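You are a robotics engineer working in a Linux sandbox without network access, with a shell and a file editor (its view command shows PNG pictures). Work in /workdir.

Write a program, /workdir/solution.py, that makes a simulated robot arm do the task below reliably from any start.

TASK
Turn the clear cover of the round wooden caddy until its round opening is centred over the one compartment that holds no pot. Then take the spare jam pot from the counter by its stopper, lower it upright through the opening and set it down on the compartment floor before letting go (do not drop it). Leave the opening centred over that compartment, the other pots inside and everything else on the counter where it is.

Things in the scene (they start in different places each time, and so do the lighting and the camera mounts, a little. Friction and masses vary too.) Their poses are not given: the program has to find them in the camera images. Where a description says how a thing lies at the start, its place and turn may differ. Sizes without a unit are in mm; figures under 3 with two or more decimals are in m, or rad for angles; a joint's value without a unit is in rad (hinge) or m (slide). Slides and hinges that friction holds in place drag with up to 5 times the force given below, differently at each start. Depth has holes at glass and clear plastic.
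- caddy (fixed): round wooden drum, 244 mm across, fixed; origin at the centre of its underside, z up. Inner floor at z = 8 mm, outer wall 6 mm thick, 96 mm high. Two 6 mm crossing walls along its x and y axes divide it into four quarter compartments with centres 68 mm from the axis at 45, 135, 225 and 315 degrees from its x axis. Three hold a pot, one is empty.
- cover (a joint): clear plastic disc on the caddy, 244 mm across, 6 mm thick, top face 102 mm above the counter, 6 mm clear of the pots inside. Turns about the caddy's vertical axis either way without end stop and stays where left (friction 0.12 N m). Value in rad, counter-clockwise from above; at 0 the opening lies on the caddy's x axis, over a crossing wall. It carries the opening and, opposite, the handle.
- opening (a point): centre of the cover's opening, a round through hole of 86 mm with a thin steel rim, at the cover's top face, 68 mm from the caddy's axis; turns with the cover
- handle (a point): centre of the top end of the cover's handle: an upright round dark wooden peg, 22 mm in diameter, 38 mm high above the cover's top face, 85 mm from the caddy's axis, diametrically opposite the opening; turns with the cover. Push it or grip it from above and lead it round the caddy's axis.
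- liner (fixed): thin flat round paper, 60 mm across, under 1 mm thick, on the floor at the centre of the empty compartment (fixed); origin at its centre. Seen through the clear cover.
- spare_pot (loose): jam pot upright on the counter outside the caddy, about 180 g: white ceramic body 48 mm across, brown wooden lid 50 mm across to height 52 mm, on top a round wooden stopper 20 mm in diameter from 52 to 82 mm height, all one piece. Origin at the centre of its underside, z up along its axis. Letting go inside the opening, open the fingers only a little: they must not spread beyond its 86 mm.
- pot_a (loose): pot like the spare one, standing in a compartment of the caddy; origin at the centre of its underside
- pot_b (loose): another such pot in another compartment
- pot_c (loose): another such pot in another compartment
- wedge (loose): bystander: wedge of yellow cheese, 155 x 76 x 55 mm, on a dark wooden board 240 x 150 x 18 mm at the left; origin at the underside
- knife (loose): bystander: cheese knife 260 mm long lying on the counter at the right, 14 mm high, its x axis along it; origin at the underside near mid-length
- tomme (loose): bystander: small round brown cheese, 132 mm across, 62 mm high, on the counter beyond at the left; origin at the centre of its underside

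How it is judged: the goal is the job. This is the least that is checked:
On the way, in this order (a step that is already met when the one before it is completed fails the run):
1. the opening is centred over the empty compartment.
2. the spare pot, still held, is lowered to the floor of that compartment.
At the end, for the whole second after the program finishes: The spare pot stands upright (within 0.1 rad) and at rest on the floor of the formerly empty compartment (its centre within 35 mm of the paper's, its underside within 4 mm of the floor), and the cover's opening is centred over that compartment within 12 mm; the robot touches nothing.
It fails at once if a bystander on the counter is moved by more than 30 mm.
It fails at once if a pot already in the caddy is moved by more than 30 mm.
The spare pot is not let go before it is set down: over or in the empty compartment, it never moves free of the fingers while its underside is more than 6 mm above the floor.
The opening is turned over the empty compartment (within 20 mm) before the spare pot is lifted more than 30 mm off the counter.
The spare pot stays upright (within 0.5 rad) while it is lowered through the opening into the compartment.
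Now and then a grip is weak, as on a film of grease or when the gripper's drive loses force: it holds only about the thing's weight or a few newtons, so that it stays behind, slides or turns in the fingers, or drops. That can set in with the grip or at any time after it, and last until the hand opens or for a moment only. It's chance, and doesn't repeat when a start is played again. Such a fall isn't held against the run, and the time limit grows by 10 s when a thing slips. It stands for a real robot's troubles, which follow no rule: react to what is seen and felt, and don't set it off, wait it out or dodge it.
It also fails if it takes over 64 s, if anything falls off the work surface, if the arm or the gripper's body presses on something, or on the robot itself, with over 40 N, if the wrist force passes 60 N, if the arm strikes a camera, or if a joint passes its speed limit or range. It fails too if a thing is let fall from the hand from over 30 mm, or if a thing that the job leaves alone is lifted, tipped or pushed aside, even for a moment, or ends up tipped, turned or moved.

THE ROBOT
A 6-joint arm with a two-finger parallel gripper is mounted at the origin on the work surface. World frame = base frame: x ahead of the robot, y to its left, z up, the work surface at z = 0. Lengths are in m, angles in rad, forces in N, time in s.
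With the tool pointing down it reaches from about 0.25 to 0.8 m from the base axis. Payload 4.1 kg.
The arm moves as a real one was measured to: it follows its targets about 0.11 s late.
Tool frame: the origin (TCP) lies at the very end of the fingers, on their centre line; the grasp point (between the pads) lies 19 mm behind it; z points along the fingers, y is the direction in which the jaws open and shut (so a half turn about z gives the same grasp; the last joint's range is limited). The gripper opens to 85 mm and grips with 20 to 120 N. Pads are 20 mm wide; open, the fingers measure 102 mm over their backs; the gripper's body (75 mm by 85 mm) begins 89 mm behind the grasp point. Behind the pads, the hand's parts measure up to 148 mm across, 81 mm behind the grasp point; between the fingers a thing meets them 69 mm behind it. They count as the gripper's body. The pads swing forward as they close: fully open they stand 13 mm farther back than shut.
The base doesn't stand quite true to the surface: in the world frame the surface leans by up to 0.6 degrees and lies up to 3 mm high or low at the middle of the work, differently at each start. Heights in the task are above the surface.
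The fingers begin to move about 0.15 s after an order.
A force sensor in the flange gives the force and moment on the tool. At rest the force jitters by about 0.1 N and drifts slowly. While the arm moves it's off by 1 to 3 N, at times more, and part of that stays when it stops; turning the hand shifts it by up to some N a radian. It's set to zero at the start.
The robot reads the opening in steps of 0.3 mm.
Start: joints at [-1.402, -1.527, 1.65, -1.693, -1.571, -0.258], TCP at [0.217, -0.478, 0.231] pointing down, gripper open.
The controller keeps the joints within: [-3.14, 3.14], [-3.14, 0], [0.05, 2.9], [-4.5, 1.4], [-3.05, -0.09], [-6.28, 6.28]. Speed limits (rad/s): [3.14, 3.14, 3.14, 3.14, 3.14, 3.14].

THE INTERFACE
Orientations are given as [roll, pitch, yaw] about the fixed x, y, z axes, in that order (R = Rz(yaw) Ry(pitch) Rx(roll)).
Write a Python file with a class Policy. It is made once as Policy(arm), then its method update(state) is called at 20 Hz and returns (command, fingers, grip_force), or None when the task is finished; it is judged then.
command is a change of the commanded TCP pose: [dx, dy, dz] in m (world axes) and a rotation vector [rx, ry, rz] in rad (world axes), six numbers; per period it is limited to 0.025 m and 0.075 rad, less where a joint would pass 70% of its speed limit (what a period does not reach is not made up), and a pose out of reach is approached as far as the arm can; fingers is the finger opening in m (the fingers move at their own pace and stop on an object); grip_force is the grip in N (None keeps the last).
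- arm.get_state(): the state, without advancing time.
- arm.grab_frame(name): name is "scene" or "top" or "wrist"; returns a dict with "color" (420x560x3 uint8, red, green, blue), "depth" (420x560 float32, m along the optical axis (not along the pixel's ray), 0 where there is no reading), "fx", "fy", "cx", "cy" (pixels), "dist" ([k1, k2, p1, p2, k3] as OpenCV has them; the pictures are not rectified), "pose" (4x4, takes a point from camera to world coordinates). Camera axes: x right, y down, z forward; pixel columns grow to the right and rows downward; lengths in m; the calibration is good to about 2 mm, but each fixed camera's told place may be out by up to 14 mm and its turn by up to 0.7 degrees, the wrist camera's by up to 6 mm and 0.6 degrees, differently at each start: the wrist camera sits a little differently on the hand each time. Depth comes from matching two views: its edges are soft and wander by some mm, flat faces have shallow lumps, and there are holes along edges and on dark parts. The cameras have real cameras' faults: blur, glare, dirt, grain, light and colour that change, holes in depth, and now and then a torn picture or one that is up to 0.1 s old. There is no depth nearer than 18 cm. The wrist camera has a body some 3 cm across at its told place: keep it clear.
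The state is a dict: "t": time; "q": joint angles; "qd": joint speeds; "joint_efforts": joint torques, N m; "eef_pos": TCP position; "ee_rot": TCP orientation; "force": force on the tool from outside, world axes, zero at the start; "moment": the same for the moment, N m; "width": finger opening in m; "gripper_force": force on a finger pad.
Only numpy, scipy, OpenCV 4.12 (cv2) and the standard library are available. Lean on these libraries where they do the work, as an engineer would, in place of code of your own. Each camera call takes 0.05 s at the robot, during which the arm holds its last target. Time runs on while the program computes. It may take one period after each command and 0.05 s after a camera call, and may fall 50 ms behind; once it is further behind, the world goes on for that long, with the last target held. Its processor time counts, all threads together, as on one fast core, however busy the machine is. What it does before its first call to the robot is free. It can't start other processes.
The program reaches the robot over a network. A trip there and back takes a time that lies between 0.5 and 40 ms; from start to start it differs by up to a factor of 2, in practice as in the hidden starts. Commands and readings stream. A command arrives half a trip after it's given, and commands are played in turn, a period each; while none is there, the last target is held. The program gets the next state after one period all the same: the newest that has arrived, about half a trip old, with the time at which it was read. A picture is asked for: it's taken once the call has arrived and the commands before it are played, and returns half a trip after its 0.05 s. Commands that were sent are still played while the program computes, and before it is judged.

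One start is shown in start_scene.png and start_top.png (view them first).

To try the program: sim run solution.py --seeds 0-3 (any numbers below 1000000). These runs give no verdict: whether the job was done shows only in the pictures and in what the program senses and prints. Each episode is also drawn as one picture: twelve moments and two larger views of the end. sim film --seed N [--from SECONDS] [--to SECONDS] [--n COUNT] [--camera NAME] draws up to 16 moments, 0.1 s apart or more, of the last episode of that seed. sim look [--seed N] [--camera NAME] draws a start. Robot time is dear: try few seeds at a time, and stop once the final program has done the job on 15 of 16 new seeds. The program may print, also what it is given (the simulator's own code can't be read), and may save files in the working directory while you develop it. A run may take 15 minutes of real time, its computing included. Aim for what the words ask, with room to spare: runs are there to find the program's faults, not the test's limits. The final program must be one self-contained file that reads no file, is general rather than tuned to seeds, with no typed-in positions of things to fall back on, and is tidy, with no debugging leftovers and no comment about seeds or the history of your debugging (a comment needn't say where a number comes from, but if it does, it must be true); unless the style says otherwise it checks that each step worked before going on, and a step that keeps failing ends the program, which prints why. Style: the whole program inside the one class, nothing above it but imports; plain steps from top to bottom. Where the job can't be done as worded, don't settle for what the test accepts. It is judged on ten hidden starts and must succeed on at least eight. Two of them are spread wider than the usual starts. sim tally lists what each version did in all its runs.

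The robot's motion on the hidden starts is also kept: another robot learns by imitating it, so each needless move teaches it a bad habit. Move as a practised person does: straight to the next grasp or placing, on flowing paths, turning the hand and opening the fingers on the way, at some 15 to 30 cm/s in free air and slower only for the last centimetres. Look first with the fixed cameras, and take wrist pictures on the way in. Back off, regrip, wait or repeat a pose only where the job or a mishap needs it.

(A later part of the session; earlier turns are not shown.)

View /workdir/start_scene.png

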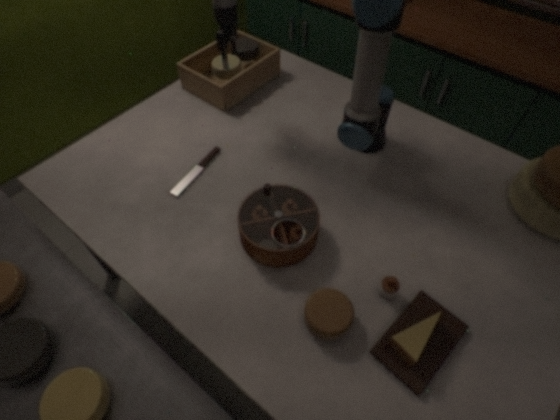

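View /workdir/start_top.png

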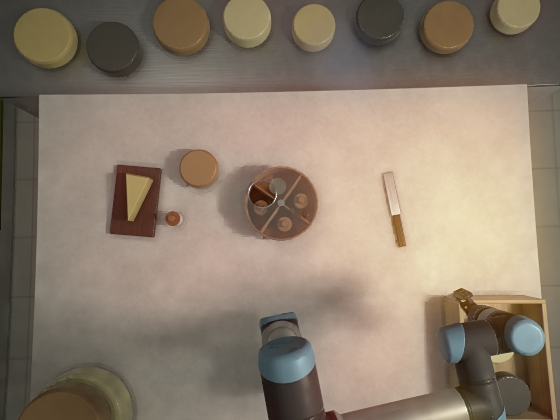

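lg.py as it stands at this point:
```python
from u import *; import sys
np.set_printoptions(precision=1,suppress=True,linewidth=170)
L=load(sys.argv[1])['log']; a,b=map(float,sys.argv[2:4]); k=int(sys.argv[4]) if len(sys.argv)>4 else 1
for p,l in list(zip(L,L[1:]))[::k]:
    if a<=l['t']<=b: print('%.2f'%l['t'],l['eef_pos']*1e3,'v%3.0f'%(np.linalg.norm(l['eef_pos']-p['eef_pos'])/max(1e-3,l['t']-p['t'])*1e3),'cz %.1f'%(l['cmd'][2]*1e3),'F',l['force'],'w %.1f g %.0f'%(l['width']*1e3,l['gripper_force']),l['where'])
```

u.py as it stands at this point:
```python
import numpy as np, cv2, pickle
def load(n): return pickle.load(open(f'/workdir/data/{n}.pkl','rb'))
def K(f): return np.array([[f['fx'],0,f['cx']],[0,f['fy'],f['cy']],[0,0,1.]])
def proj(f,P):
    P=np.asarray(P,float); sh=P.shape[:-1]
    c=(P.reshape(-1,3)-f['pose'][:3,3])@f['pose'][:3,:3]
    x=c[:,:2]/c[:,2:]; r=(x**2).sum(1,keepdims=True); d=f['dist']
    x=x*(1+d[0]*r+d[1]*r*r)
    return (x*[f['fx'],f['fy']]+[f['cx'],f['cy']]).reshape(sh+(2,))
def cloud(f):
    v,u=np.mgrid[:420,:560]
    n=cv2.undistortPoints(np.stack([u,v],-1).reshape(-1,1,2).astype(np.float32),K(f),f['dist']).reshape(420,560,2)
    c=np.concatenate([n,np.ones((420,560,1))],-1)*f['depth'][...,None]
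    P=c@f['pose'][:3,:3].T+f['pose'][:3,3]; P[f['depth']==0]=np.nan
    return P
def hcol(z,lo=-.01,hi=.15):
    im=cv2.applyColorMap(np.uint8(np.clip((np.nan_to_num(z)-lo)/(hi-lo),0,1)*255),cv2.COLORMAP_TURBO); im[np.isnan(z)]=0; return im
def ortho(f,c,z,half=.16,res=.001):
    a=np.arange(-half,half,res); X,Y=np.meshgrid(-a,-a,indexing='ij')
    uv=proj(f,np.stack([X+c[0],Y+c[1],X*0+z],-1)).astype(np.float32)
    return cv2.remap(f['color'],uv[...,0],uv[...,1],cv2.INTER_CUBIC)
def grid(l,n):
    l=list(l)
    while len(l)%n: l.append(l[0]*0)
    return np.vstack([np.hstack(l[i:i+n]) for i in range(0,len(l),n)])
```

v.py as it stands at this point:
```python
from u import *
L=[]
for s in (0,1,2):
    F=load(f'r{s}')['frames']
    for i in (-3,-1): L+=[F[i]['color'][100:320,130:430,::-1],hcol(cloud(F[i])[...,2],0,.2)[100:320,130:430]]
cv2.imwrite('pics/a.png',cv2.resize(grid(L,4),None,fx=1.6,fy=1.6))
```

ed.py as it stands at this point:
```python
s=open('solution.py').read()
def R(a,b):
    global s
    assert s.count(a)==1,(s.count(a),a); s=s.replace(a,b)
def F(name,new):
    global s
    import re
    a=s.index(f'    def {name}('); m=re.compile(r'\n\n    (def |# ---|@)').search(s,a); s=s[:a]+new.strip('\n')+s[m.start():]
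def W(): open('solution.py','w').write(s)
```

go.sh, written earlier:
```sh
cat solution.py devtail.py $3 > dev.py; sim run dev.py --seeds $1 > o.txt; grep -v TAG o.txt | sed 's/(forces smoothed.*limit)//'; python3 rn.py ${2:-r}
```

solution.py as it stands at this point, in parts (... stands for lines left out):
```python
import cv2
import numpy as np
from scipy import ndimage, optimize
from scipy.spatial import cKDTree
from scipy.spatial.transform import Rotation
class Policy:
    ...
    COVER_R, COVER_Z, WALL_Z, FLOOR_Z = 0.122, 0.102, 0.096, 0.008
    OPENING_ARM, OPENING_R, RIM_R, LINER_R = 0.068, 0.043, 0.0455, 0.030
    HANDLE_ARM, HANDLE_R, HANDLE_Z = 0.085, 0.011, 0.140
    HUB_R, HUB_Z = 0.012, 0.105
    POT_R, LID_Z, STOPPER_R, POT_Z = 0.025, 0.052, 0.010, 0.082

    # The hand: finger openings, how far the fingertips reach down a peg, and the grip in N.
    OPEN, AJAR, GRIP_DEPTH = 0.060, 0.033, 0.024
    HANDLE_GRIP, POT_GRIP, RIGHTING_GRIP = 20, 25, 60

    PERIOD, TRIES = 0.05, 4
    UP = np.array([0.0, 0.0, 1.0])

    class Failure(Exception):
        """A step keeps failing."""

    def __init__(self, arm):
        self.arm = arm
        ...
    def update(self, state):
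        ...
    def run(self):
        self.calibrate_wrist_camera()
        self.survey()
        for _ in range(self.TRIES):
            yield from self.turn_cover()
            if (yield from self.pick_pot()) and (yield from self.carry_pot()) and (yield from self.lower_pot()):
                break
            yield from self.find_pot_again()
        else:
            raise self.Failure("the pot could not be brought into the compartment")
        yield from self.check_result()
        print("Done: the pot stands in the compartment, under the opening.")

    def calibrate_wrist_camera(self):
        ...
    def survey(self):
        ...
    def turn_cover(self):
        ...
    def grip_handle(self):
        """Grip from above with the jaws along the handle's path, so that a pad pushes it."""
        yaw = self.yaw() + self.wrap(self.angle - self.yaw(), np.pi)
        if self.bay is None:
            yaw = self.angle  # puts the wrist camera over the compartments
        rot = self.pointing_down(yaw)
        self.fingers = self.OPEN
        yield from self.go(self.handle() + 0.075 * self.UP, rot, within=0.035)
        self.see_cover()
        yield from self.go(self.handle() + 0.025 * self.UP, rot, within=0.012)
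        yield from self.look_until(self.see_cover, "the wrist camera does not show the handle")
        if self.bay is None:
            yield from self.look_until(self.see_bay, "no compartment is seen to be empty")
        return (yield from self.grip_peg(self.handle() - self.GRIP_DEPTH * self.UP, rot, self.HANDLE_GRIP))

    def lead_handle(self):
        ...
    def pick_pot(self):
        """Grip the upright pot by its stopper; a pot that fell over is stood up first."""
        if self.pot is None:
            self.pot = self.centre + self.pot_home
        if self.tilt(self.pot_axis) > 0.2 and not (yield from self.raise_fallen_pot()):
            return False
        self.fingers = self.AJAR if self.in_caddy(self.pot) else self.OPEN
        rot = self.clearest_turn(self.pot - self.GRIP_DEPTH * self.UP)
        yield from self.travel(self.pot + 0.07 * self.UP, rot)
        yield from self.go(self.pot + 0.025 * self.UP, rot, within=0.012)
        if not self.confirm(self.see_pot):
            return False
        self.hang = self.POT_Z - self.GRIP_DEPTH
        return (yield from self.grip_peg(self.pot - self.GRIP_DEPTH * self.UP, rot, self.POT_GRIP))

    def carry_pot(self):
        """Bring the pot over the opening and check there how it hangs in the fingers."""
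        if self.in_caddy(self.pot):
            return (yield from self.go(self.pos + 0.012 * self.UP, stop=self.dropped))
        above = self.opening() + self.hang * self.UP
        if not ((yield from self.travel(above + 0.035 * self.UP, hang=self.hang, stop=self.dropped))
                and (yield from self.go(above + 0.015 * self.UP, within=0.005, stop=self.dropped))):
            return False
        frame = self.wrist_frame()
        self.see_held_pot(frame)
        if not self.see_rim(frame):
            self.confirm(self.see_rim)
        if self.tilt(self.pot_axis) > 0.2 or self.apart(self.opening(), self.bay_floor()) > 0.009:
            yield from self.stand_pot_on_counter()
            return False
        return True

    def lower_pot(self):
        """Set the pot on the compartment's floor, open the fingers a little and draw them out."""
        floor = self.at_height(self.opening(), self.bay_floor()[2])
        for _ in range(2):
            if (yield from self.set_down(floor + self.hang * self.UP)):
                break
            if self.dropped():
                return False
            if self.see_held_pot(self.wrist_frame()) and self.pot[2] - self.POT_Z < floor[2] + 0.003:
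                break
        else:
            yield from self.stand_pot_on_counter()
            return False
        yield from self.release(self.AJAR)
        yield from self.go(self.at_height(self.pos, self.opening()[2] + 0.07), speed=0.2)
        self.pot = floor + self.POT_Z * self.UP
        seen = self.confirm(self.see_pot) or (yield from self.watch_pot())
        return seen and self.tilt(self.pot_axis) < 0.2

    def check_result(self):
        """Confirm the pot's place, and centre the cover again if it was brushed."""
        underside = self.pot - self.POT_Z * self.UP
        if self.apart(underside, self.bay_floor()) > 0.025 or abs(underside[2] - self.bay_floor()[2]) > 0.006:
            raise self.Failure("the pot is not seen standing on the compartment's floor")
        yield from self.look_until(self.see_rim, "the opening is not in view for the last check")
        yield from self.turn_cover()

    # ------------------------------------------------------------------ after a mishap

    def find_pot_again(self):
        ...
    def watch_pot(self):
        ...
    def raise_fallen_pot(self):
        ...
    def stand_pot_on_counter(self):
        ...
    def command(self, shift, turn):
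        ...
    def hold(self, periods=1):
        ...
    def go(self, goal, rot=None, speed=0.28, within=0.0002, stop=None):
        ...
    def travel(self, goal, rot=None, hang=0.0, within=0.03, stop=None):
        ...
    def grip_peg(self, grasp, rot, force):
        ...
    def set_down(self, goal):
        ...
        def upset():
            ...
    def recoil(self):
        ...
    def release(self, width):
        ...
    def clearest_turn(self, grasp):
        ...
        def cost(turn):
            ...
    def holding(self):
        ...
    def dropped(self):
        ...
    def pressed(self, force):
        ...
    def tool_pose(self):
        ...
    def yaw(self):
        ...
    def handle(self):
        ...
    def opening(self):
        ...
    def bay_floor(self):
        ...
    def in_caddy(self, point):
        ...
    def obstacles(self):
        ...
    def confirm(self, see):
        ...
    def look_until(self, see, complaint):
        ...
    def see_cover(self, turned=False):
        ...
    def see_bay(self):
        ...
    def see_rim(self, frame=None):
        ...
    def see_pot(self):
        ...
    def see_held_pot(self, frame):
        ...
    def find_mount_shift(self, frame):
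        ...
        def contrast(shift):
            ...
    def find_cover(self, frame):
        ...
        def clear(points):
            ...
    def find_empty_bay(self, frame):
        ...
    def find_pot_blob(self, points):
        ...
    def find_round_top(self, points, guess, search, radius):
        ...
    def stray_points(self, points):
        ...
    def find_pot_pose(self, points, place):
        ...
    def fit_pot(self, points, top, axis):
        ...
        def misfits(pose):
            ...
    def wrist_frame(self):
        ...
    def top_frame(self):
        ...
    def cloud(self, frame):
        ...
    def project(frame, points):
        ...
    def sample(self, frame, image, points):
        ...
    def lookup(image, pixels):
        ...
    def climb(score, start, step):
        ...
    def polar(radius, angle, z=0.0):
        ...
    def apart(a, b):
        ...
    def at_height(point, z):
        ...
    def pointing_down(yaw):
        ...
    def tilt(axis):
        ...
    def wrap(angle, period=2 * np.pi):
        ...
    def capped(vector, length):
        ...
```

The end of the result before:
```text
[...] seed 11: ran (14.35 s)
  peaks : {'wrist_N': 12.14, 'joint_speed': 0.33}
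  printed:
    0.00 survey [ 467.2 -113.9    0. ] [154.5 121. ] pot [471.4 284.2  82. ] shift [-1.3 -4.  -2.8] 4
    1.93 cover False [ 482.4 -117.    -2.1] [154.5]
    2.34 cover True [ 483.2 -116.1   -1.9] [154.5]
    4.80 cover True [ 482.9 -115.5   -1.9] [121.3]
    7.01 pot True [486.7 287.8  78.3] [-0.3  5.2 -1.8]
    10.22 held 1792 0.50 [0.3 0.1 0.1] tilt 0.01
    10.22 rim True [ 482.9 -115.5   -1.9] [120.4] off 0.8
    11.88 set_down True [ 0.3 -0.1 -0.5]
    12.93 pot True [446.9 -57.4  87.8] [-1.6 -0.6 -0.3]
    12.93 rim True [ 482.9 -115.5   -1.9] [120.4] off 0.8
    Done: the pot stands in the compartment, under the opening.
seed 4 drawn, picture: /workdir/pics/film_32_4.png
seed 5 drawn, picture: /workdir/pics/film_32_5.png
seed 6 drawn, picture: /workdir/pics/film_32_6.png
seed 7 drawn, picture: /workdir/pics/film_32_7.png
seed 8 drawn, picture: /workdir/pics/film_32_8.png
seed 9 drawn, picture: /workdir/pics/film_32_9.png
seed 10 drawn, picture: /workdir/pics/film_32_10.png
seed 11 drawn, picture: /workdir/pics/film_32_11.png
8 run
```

```bash
cd /workdir; python3 lg.py r5 11.1 12.7; python3 lg.py r9 8.4 10.9 2; cat > v.py <<'E'
from u import *
L=[]
for s,i in ((4,4),(7,4),(8,4),(8,5),(5,-3),(5,-1)):
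    F=load(f'r{s}')['frames']
    L+=[F[i]['color'][60:330,100:460,::-1],hcol(cloud(F[i])[...,2],0,.2)[60:330,100:460]]
cv2.imwrite('pics/a.png',cv2.resize(grid(L,4),None,fx=1.2,fy=1.2))
for s in range(12):
    L=load(f'r{s}')['log']
    for k in('lead_handle','carry_pot','set_down'):
        g=[l['gripper_force'] for l in L if k in l['where']]; w=[l['width']*1e3 for l in L if k in l['where']]
        print(s,k,'%.0f-%.0f %.1f-%.1f'%(min(g),max(g),min(w),max(w)),end=' | ')
    print()
E
python3 v.py
```

View /workdir/pics/a.png

```text
11.11 [619.3  60.9 182.6] v135 cz 170.2 F [-0.4 -1.5 -2.4] w 18.0 g 25 lower_pot/set_down/set_down/go
11.22 [622.8  54.8 176. ] v 83 cz 163.2 F [-0.4 -2.6 -1.8] w 18.0 g 25 lower_pot/set_down/set_down/go
11.28 [623.6  53.9 173.9] v 48 cz 156.2 F [-0.6 -1.  -1.3] w 17.7 g 25 lower_pot/set_down/set_down/go
11.32 [624.3  53.2 170. ] v 81 cz 149.2 F [-0.3 -2.2 -0.9] w 17.7 g 25 lower_pot/set_down/set_down/go
11.38 [624.5  53.  164.2] v115 cz 142.2 F [-1.5 -1.2 -1.4] w 17.7 g 25 lower_pot/set_down/set_down/go
11.43 [624.5  52.9 157.7] v132 cz 135.2 F [-1.5 -1.5 -0.9] w 17.7 g 25 lower_pot/set_down/set_down/go
11.47 [624.6  53.  150.8] v137 cz 128.2 F [-1.9 -1.3 -1.3] w 17.7 g 25 lower_pot/set_down/set_down/go
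11.53 [624.6  53.  143.8] v139 cz 121.2 F [-1.6 -0.9 -2.5] w 17.7 g 25 lower_pot/set_down/set_down/go
11.57 [624.6  53.1 136.8] v140 cz 114.2 F [-1.1 -1.3 -1.7] w 17.7 g 25 lower_pot/set_down/set_down/go
11.62 [624.7  53.2 129.9] v140 cz 107.2 F [-1.  -1.5 -1.3] w 17.7 g 25 lower_pot/set_down/set_down/go
11.68 [624.7  53.2 122.9] v140 cz 100.2 F [-0.6 -2.  -1.7] w 17.7 g 25 lower_pot/set_down/set_down/go
11.72 [624.7  53.3 115.8] v141 cz 93.9 F [-1.9 -1.7 -1.9] w 17.7 g 25 lower_pot/set_down/set_down/go
11.78 [624.8  53.3 108.8] v139 cz 89.1 F [-1.3 -2.2 -2. ] w 17.7 g 25 lower_pot/set_down/set_down/go
11.82 [624.8  53.4 102.1] v136 cz 86.1 F [-1.7 -2.  -1.7] w 17.7 g 25 lower_pot/set_down/set_down/go
11.88 [624.7  53.4  95.9] v122 cz 83.1 F [-0.7 -2.8 -1.5] w 17.7 g 25 lower_pot/set_down/set_down/go
11.93 [624.7  53.5  90.9] v100 cz 80.1 F [-0.5 -1.4 -2.8] w 17.7 g 25 lower_pot/set_down/set_down/go
11.97 [624.7  53.5  87. ] v 78 cz 77.1 F [-0.9 -1.3 -0.8] w 17.7 g 25 lower_pot/set_down/set_down/go
12.03 [624.7  53.5  83.7] v 66 cz 74.1 F [-0.9 -1.7 -1.6] w 17.7 g 25 lower_pot/set_down/set_down/go
12.07 [624.8  53.5  80.7] v 62 cz 71.1 F [-1.1 -1.2 -2.3] w 17.7 g 25 lower_pot/set_down/set_down/go
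12.12 [624.8  53.5  77.6] v 61 cz 68.8 F [-0.3 -1.9 -1.6] w 17.7 g 25 lower_pot/set_down/set_down/go
12.18 [624.8  53.5  74.6] v 60 cz 67.9 F [-0.7 -1.8 -2. ] w 17.7 g 25 lower_pot/set_down/set_down/go
12.22 [624.8  53.5  71.8] v 56 cz 67.4 F [-0.1 -1.1 -1.7] w 17.7 g 25 lower_pot/set_down/set_down/go
12.28 [624.8  53.5  69.7] v 43 cz 66.9 F [-1.3 -2.4 -2.5] w 17.7 g 25 lower_pot/set_down/set_down/go
12.32 [625.   53.4  68.6] v 23 cz 68.6 F [-5.7 -3.5 12.4] w 17.7 g 26 lower_pot/set_down/set_down/recoil
12.38 [625.3  53.3  68.5] v  7 cz 68.6 F [-6.3 -2.4 15.9] w 17.7 g 27 lower_pot/release/hold
12.43 [625.3  53.3  68.7] v  3 cz 68.6 F [-3.9 -2.1  7.6] w 17.7 g 26 lower_pot/release/hold
12.47 [625.1  53.3  68.7] v  3 cz 68.6 F [-2.  -2.   2.8] w 17.7 g 26 lower_pot/release/hold
12.53 [625.1  53.3  68.7] v  1 cz 68.6 F [-1.4 -2.3  1.6] w 17.7 g 26 lower_pot/release/hold
12.57 [625.   53.4  68.6] v  3 cz 68.6 F [-1.9 -1.7 -0. ] w 22.6 g 0 lower_pot/release/hold
12.62 [625.   53.4  68.6] v  1 cz 71.3 F [-1.4 -1.9  0.6] w 30.1 g 0 lower_pot/go
12.68 [624.9  53.4  68.6] v  1 cz 76.8 F [-1.3 -1.9  0.1] w 32.9 g 0 lower_pot/go
8.43 [582.9 249.   64. ] v 98 cz 54.5 F [-5.9  0.6 -1.3] w 59.9 g 0 pick_pot/grip_peg/go
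8.53 [582.3 249.1  56.9] v 58 cz 54.0 F [-6.1  0.3 -1.3] w 59.9 g 0 pick_pot/grip_peg/go
8.62 [582.2 249.2  54.5] v 16 cz 54.0 F [-5.5  1.1 -0.1] w 47.8 g 0 pick_pot/grip_peg/hold
8.72 [582.3 249.3  54. ] v  2 cz 54.0 F [-5.3  1.4 -0.2] w 32.9 g 0 pick_pot/grip_peg/hold
8.82 [582.4 249.3  54. ] v  2 cz 54.0 F [-5.6  2.4  8.9] w 18.2 g 25 pick_pot/grip_peg/hold
8.93 [582.4 249.3  54.2] v  1 cz 62.2 F [-4.9  1.2  1.2] w 18.0 g 26 carry_pot/travel/go
9.03 [582.  249.2  57.1] v 47 cz 81.5 F [-6.1  0.9 -4. ] w 18.0 g 26 carry_pot/travel/go
9.12 [581.9 249.2  69.5] v150 cz 109.2 F [-6.   0.1 -4.3] w 18.0 g 26 carry_pot/travel/go
9.22 [582.2 249.2  92.1] v247 cz 136.0 F [-4.8  0.4 -2.9] w 18.0 g 26 carry_pot/travel/go
9.32 [582.5 249.3 119. ] v270 cz 157.5 F [-5.6  0.5 -3.2] w 18.0 g 26 carry_pot/travel/go
9.43 [582.6 249.3 143.5] v234 cz 173.7 F [-5.5 -0.2 -1.7] w 18.0 g 26 carry_pot/travel/go
9.53 [582.5 248.6 163.1] v183 cz 184.4 F [-6.1  0.9 -2.1] w 18.0 g 26 carry_pot/travel/go
9.62 [582.1 242.  177.2] v154 cz 189.2 F [-5.7  2.1 -1.9] w 18.0 g 26 carry_pot/travel/go
9.72 [581.4 226.6 185.7] v191 cz 189.6 F [-5.3  2.8 -1.4] w 18.0 g 26 carry_pot/travel/go
9.82 [580.4 202.7 188.9] v256 cz 189.9 F [-5.6  1.4 -1.5] w 17.5 g 30 carry_pot/travel/go
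9.93 [579.2 175.3 189.6] v277 cz 190.3 F [-5.6  1.3 -2.2] w 17.5 g 30 carry_pot/travel/go
10.03 [577.9 147.4 190. ] v280 cz 190.6 F [-5.8  1.3 -3.5] w 17.5 g 30 carry_pot/travel/go
10.12 [576.6 119.4 190.3] v280 cz 191.0 F [-5.6  1.  -1.6] w 17.5 g 30 carry_pot/travel/go
10.22 [575.4  91.5 190.7] v280 cz 191.3 F [-5.6  1.5 -2.2] w 17.5 g 30 carry_pot/travel/go
10.32 [574.1  63.5 191. ] v280 cz 191.7 F [-4.   0.7 -2.9] w 17.5 g 30 carry_pot/travel/go
10.43 [572.8  35.6 191.4] v280 cz 192.0 F [-5.3  0.6 -2.1] w 17.5 g 30 carry_pot/travel/go
10.53 [571.6   7.6 191.7] v280 cz 192.4 F [-5.2  0.5 -2.3] w 17.5 g 30 carry_pot/travel/go
10.62 [570.3 -20.2 192.1] v277 cz 192.7 F [-5.2 -0.1 -3.3] w 17.5 g 30 carry_pot/travel/go
10.72 [569.  -45.9 192.4] v248 cz 190.4 F [-4.8 -0.2 -3. ] w 17.5 g 30 carry_pot/go
10.82 [568.1 -67.3 191.9] v202 cz 181.1 F [-5.   0.3 -1. ] w 17.5 g 30 carry_pot/go
0 lead_handle 22-22 20.6-20.6 | 0 carry_pot 40-41 17.2-17.2 | 0 set_down 40-42 17.2-17.2 | 
1 lead_handle 21-22 20.6-20.6 | 1 carry_pot 40-41 17.0-17.0 | 1 set_down 40-42 17.0-17.0 | 
2 lead_handle 21-23 20.6-20.6 | 2 carry_pot 40-40 17.0-17.0 | 2 set_down 40-43 17.0-17.0 | 
3 lead_handle 22-23 20.6-20.6 | 3 carry_pot 40-41 17.0-17.0 | 3 set_down 40-41 17.0-17.0 | 
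4 lead_handle 22-22 20.6-20.6 | 4 carry_pot 26-26 18.0-18.0 | 4 set_down 26-27 18.0-18.0 | 
5 lead_handle 21-22 20.6-20.6 | 5 carry_pot 25-26 18.0-18.0 | 5 set_down 25-26 17.7-18.0 | 
6 lead_handle 21-22 20.6-20.6 | 6 carry_pot 26-26 18.0-18.0 | 6 set_down 26-26 18.0-18.0 | 
7 lead_handle 21-22 20.6-20.6 | 7 carry_pot 26-26 18.0-18.0 | 7 set_down 26-26 18.0-18.0 | 
8 lead_handle 22-23 20.6-20.6 | 8 carry_pot 26-26 18.0-18.0 | 8 set_down 26-26 18.0-18.0 | 
9 lead_handle 22-23 20.6-20.6 | 9 carry_pot 10-30 17.5-19.3 | 9 set_down 30-31 17.5-17.5 | 
10 lead_handle 22-22 20.6-20.6 | 10 carry_pot 25-26 18.0-18.0 | 10 set_down 25-25 18.0-18.2 | 
11 lead_handle 22-22 20.3-20.3 | 11 carry_pot 25-26 18.0-18.0 | 11 set_down 25-26 18.0-18.0 |
```

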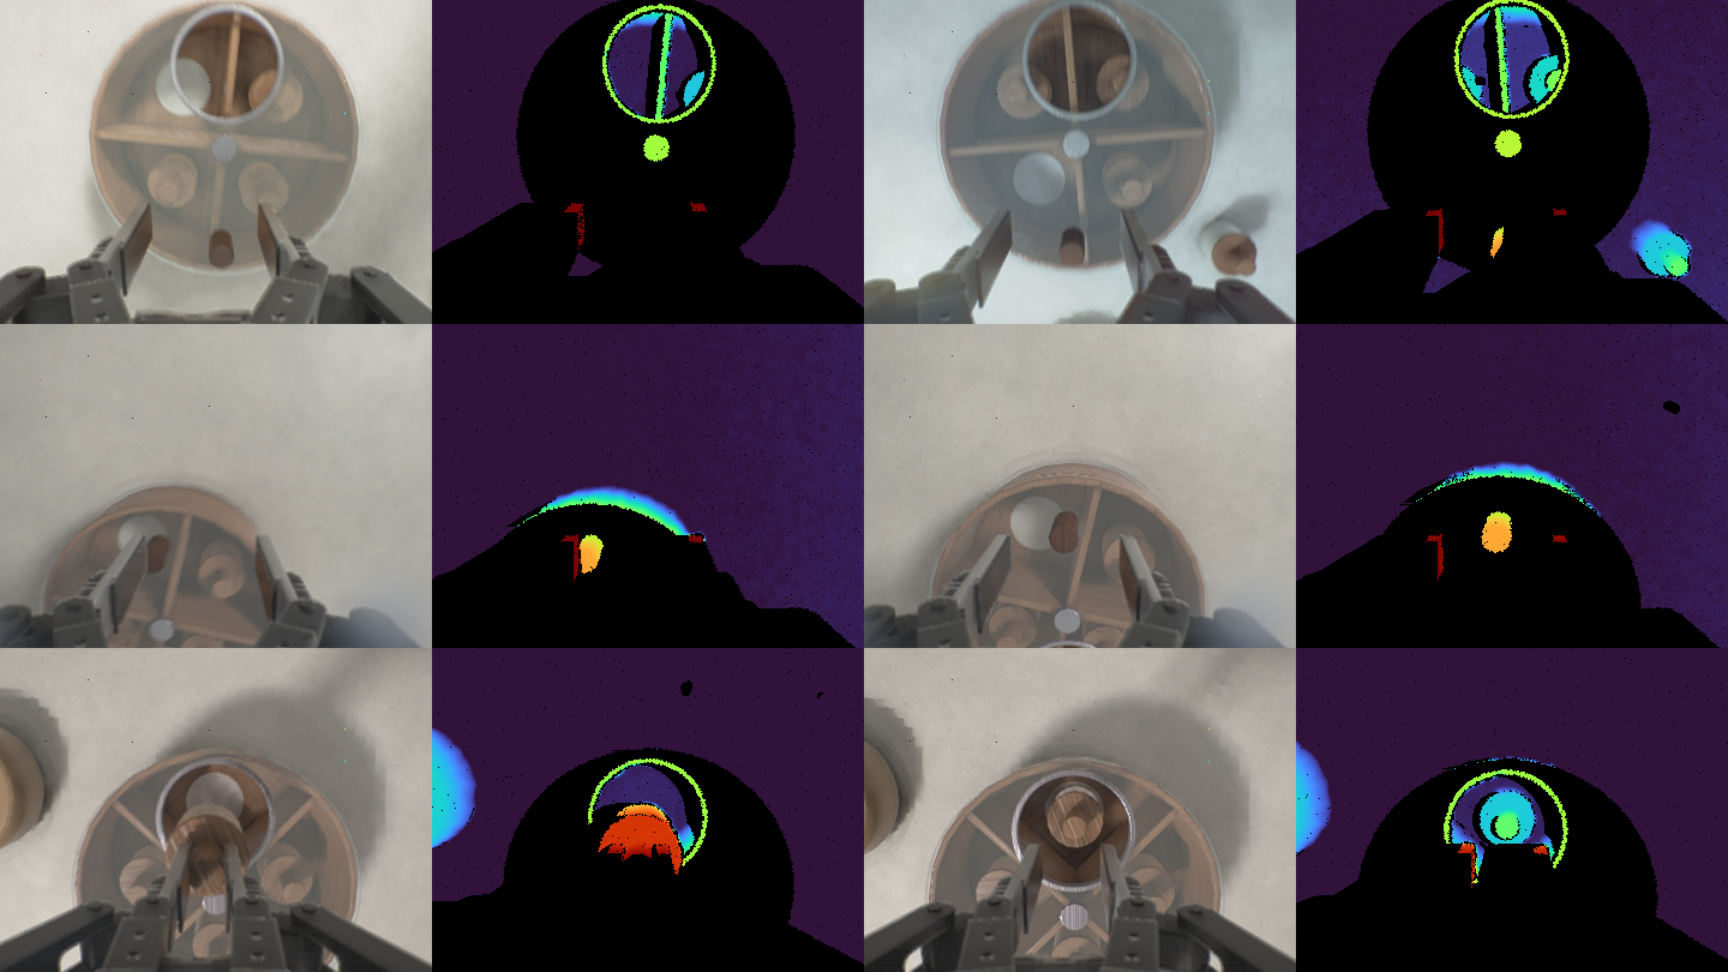

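```bash
cd /workdir; python3 - <<'E'
from ed import *
R('''        self.fingers = self.OPEN
        yield from self.go(self.handle() + 0.075 * self.UP, rot, within=0.035)
        self.see_cover()
''','''        yield from self.go(self.handle() + self.polar(-0.015, yaw, 0.075), rot, within=0.03)
        self.see_cover()
        self.fingers = self.OPEN
''')
R('''        for _ in range(2):
            if (yield from self.set_down(floor + self.hang * self.UP)):
''','''        if (yield from self.descend(floor + (self.hang + 0.018) * self.UP, speed=0.15, within=0.01)):
            self.see_held_pot(self.wrist_frame())
        for _ in range(2):
            if (yield from self.set_down(floor + self.hang * self.UP)):
''')
F('lower_pot','''
    def lower_pot(self):
        """Set the pot on the compartment's floor; it must be felt or seen to stand there."""
        floor = self.at_height(self.opening(), self.bay_floor()[2])
        near = self.at_height(floor, min(self.pos[2], floor[2] + self.hang + 0.018))
        if (yield from self.descend(near, speed=0.15, within=0.01)):
            self.see_held_pot(self.wrist_frame())
            if (yield from self.set_down(floor + self.hang * self.UP)):
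                return True
        if self.dropped():
            return False
        if self.see_held_pot(self.wrist_frame()) and self.pot[2] - self.POT_Z < floor[2] + 0.003:
            return True
        yield from self.stand_pot_on_counter()
        return False

    def let_go(self):
        """Open the fingers a little, draw them out and see that the pot stays upright."""
        yield from self.release(self.AJAR)
        yield from self.go(self.at_height(self.pos, self.opening()[2] + 0.07), speed=0.2)
        self.pot = self.at_height(self.pos, self.bay_floor()[2] + self.POT_Z)
        seen = self.confirm(self.see_pot) or (yield from self.watch_pot())
        return seen and self.tilt(self.pot_axis) < self.UPRIGHT
''')
R('''            if (yield from self.pick_pot()) and (yield from self.carry_pot()) and (yield from self.lower_pot()):
''','''            if ((yield from self.pick_pot())
                    and (yield from self.carry_pot())
                    and (yield from self.lower_pot())
                    and (yield from self.let_go())):
''')
F('set_down','''
    def descend(self, goal, speed, within):
        """Lower the held pot; False if it strikes something or is lost."""
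        blocked = self.pressed(6)
        if (yield from self.go(goal, speed=speed, within=within, stop=lambda: blocked() or self.dropped())):
            return True
        yield from self.recoil()
        return False

    def set_down(self, goal):
        """Lower the pot the last centimetres; True if it is felt to land at the expected height."""
        if not (yield from self.descend(goal + 0.003 * self.UP, speed=0.06, within=0.001)):
            return False
        landed = self.pressed(3.5)
        yield from self.go(goal - 0.005 * self.UP, speed=0.01, stop=lambda: landed() or self.dropped())
        felt = landed()
        yield from self.recoil()
        return felt and not self.dropped()
''')
import ed; ed.s=ed.s.replace("self.tilt(self.pot_axis) > 0.2","self.tilt(self.pot_axis) > self.UPRIGHT")
R("    PERIOD, TRIES = 0.05, 4\n","    UPRIGHT = 0.2  # the most that a pot may lean, in rad, and still be handled as upright\n    PERIOD, TRIES = 0.05, 4\n")
W()
E
cat > inj.py <<'E'

Dev=Policy
class Policy(Dev):
    n=0
    def update(s,st):
        if 0<s.n<=9: st=dict(st,width=min(st['width'],.018))
        r=super().update(st)
        if r is None: return r
        w=s.where(); p=st['eef_pos']
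        if s.n==0 and ('carry_pot' in w or 'lower_pot' in w):
            d=s.apart(p,s.centre+s.pot_home)
            if dict(stay=True,counter=d>.03,cover=s.apart(p,s.centre)<.09,hole='lower' in w and p[2]<.16,edge=s.apart(p,s.opening())<.07)[MODE]: s.n=1; s.P('INJECT',MODE)
        if s.n: s.n+=1
        if 0<s.n<=(7 if MODE=='stay' else 5): r=(r[0],.024,r[2])
        return r
E
i=12; for m in stay counter cover hole; do (cat inj.py; echo "MODE='$m'") > i.py; case $m in stay) s=12;; counter) s=14;; cover) s=13;; hole) s=15;; esac; bash go.sh $s i i.py | grep -v 'cover True\|survey'; done
```

```text
seed 12: ran (18.4 s)
  peaks : {'wrist_N': 13.96, 'joint_speed': 0.39}
  printed:
    2.77 cover False [636.2 -60.2   1.4] [222.2]
    8.71 pot True [595.9 215.8  81.5] [-2.6  1.1 -2.3]
    9.82 INJECT stay
    10.38 MISHAP carry_pot/travel/go [595.9 215.8 169.9] 0.011822000000000001
    10.93 pose 1550 [596.6 218.6  82.6] (array([595.3, 215.1,  82.1]), array([ -0. ,   1.9, 100. ]))
    11.14 pose 1571 [596.5 218.4  82.8] (array([595.6, 214.9,  82.1]), array([ -0. ,   1.4, 100. ]))
    11.55 pot True [596.7 215.1  81.5] [ 1.1  0.2 -0.6]
    14.26 held 1852 0.50 [-0.8  1.1  0.2] tilt 0.03
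    14.26 rim True [636.6 -58.1   1.8] [93.2] off 0.8
    14.93 held 1835 0.57 [-0.   0.8  0.1] tilt 0.03
    15.93 set_down True [ 0.  -0.  -0.6]
    16.98 pot True [632.5   9.3  90.8] [-0.1 -0.6 -1. ]
    16.98 rim True [636.6 -58.1   1.8] [93.1] off 0.7
    Done: the pot stands in the compartment, under the opening.
seed 12 drawn, picture: /workdir/pics/film_33_12.png
1 run
seed 14: stopped at 13.34 s: the arm or the gripper's body pressed on something with over 40 N (gripper body on cover_c13) (13.34 s)
  peaks : {'wrist_N': 40.27, 'joint_speed': 0.36}
  printed:
    1.82 cover False [ 521.  -191.3   -0.9] [135.9]
    7.19 pot True [533.9 325.6  78.6] [ 5.7  1.8 -2.6]
    9.21 INJECT counter
    9.66 MISHAP carry_pot/travel/go [504.3 138.5 191.2] 0.011822000000000001
    10.21 pose 1976 [504.3  58.5  46.8] (array([500.6,   6.3,  22.6]), array([  -0.1, -100. ,    3.2]))
    10.42 pose 1981 [503.9  58.1  46.6] (array([500. ,   6.9,  23. ]), array([ -1.4, -99.9,   4.1]))
    12.08 pose 2496 [502.7  48.7  47.1] (array([499.9,   6.6,  23.5]), array([ -3. , -99.9,   4.4]))
    12.29 pose 2487 [502.8  48.7  47.1] (array([500.8,   6.5,  23.3]), array([ -1.3, -99.9,   3.9]))
seed 14 drawn, picture: /workdir/pics/film_34_14.png
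1 run
seed 13: ran (18.19 s)
  peaks : {'wrist_N': 13.68, 'joint_speed': 0.4}
  printed:
    2.67 cover False [533.1 -14.5  -2.5] [267.]
    8.61 pot True [565.4 299.9  80. ] [-0.3 -1.4  0.8]
    11.32 INJECT cover
    11.52 held 1851 0.52 [-1.6  0.1 -3.5] tilt 0.01
    11.52 rim True [533.8 -13.3  -2.8] [146.3] off 0.3
    11.88 MISHAP lower_pot/descend/recoil [477.8  25.  155.4] 0.0043690000000000005
    12.62 pose 1863 [463.9  21.2  89.1] (array([467.1,  17.3,  88.4]), array([  0.5,   0.3, 100. ]))
    12.84 pose 1834 [463.9  21.   89.1] (array([467. ,  17.4,  88.3]), array([  0.9,   0.8, 100. ]))
    13.65 pot True [467.   17.7  88.1] [ 0.   0.3 -0.2]
    15.01 held 1566 0.52 [ 0.3 -0.9 -0.1] tilt 0.01
    15.72 set_down True [ 0.2 -0.3  1.2]
    16.77 pot True [477.7  24.5  88. ] [0.6 0.3 0.9]
    16.77 rim True [533.8 -13.3  -2.8] [147.6] off 1.3
    Done: the pot stands in the compartment, under the opening.
seed 13 drawn, picture: /workdir/pics/film_35_13.png
1 run
seed 15: ran (18.26 s)
  peaks : {'wrist_N': 18.94, 'joint_speed': 0.41}
  printed:
    2.73 cover False [535.3  57.9  -3.4] [203.1]
    8.61 pot True [622.  273.8  80.1] [-0.8  4.   2.1]
    11.07 held 1918 0.49 [-0.  -1.1  0.3] tilt 0.03
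    11.07 rim True [535.7  58.1  -4. ] [64.5] off 1.8
    11.39 INJECT hole
    11.74 held 1930 2.81 [ 18.   25.9 -15.4] tilt 0.36
    11.90 set_down False [-0.3  0.1 25.8]
    11.90 MISHAP lower_pot/set_down/set_down/descend/recoil [564.5 119.6  90. ] 0.0033410000000000002
    13.10 pose 1754 [564.6 115.2  88.1] (array([568.6, 118.2,  87.5]), array([ -0.6,  -2.1, 100. ]))
    13.31 pose 1791 [564.6 115.5  88.1] (array([568.4, 118.9,  87.5]), array([  0.1,  -2. , 100. ]))
    13.82 pot True [567.5 118.7  87. ] [-0.9 -0.2 -0.4]
    15.13 held 1920 0.51 [ 0.3 -0.9 -0.2] tilt 0.03
    15.79 set_down True [ 0.3 -0.   1.2]
    16.84 pot True [565.8 120.   87.3] [0.7 0.6 1.2]
    16.84 rim True [535.7  58.1  -4. ] [64.4] off 1.9
    Done: the pot stands in the compartment, under the opening.
seed 15 drawn, picture: /workdir/pics/film_36_15.png
1 run
```

View /workdir/pics/film_34_14.png

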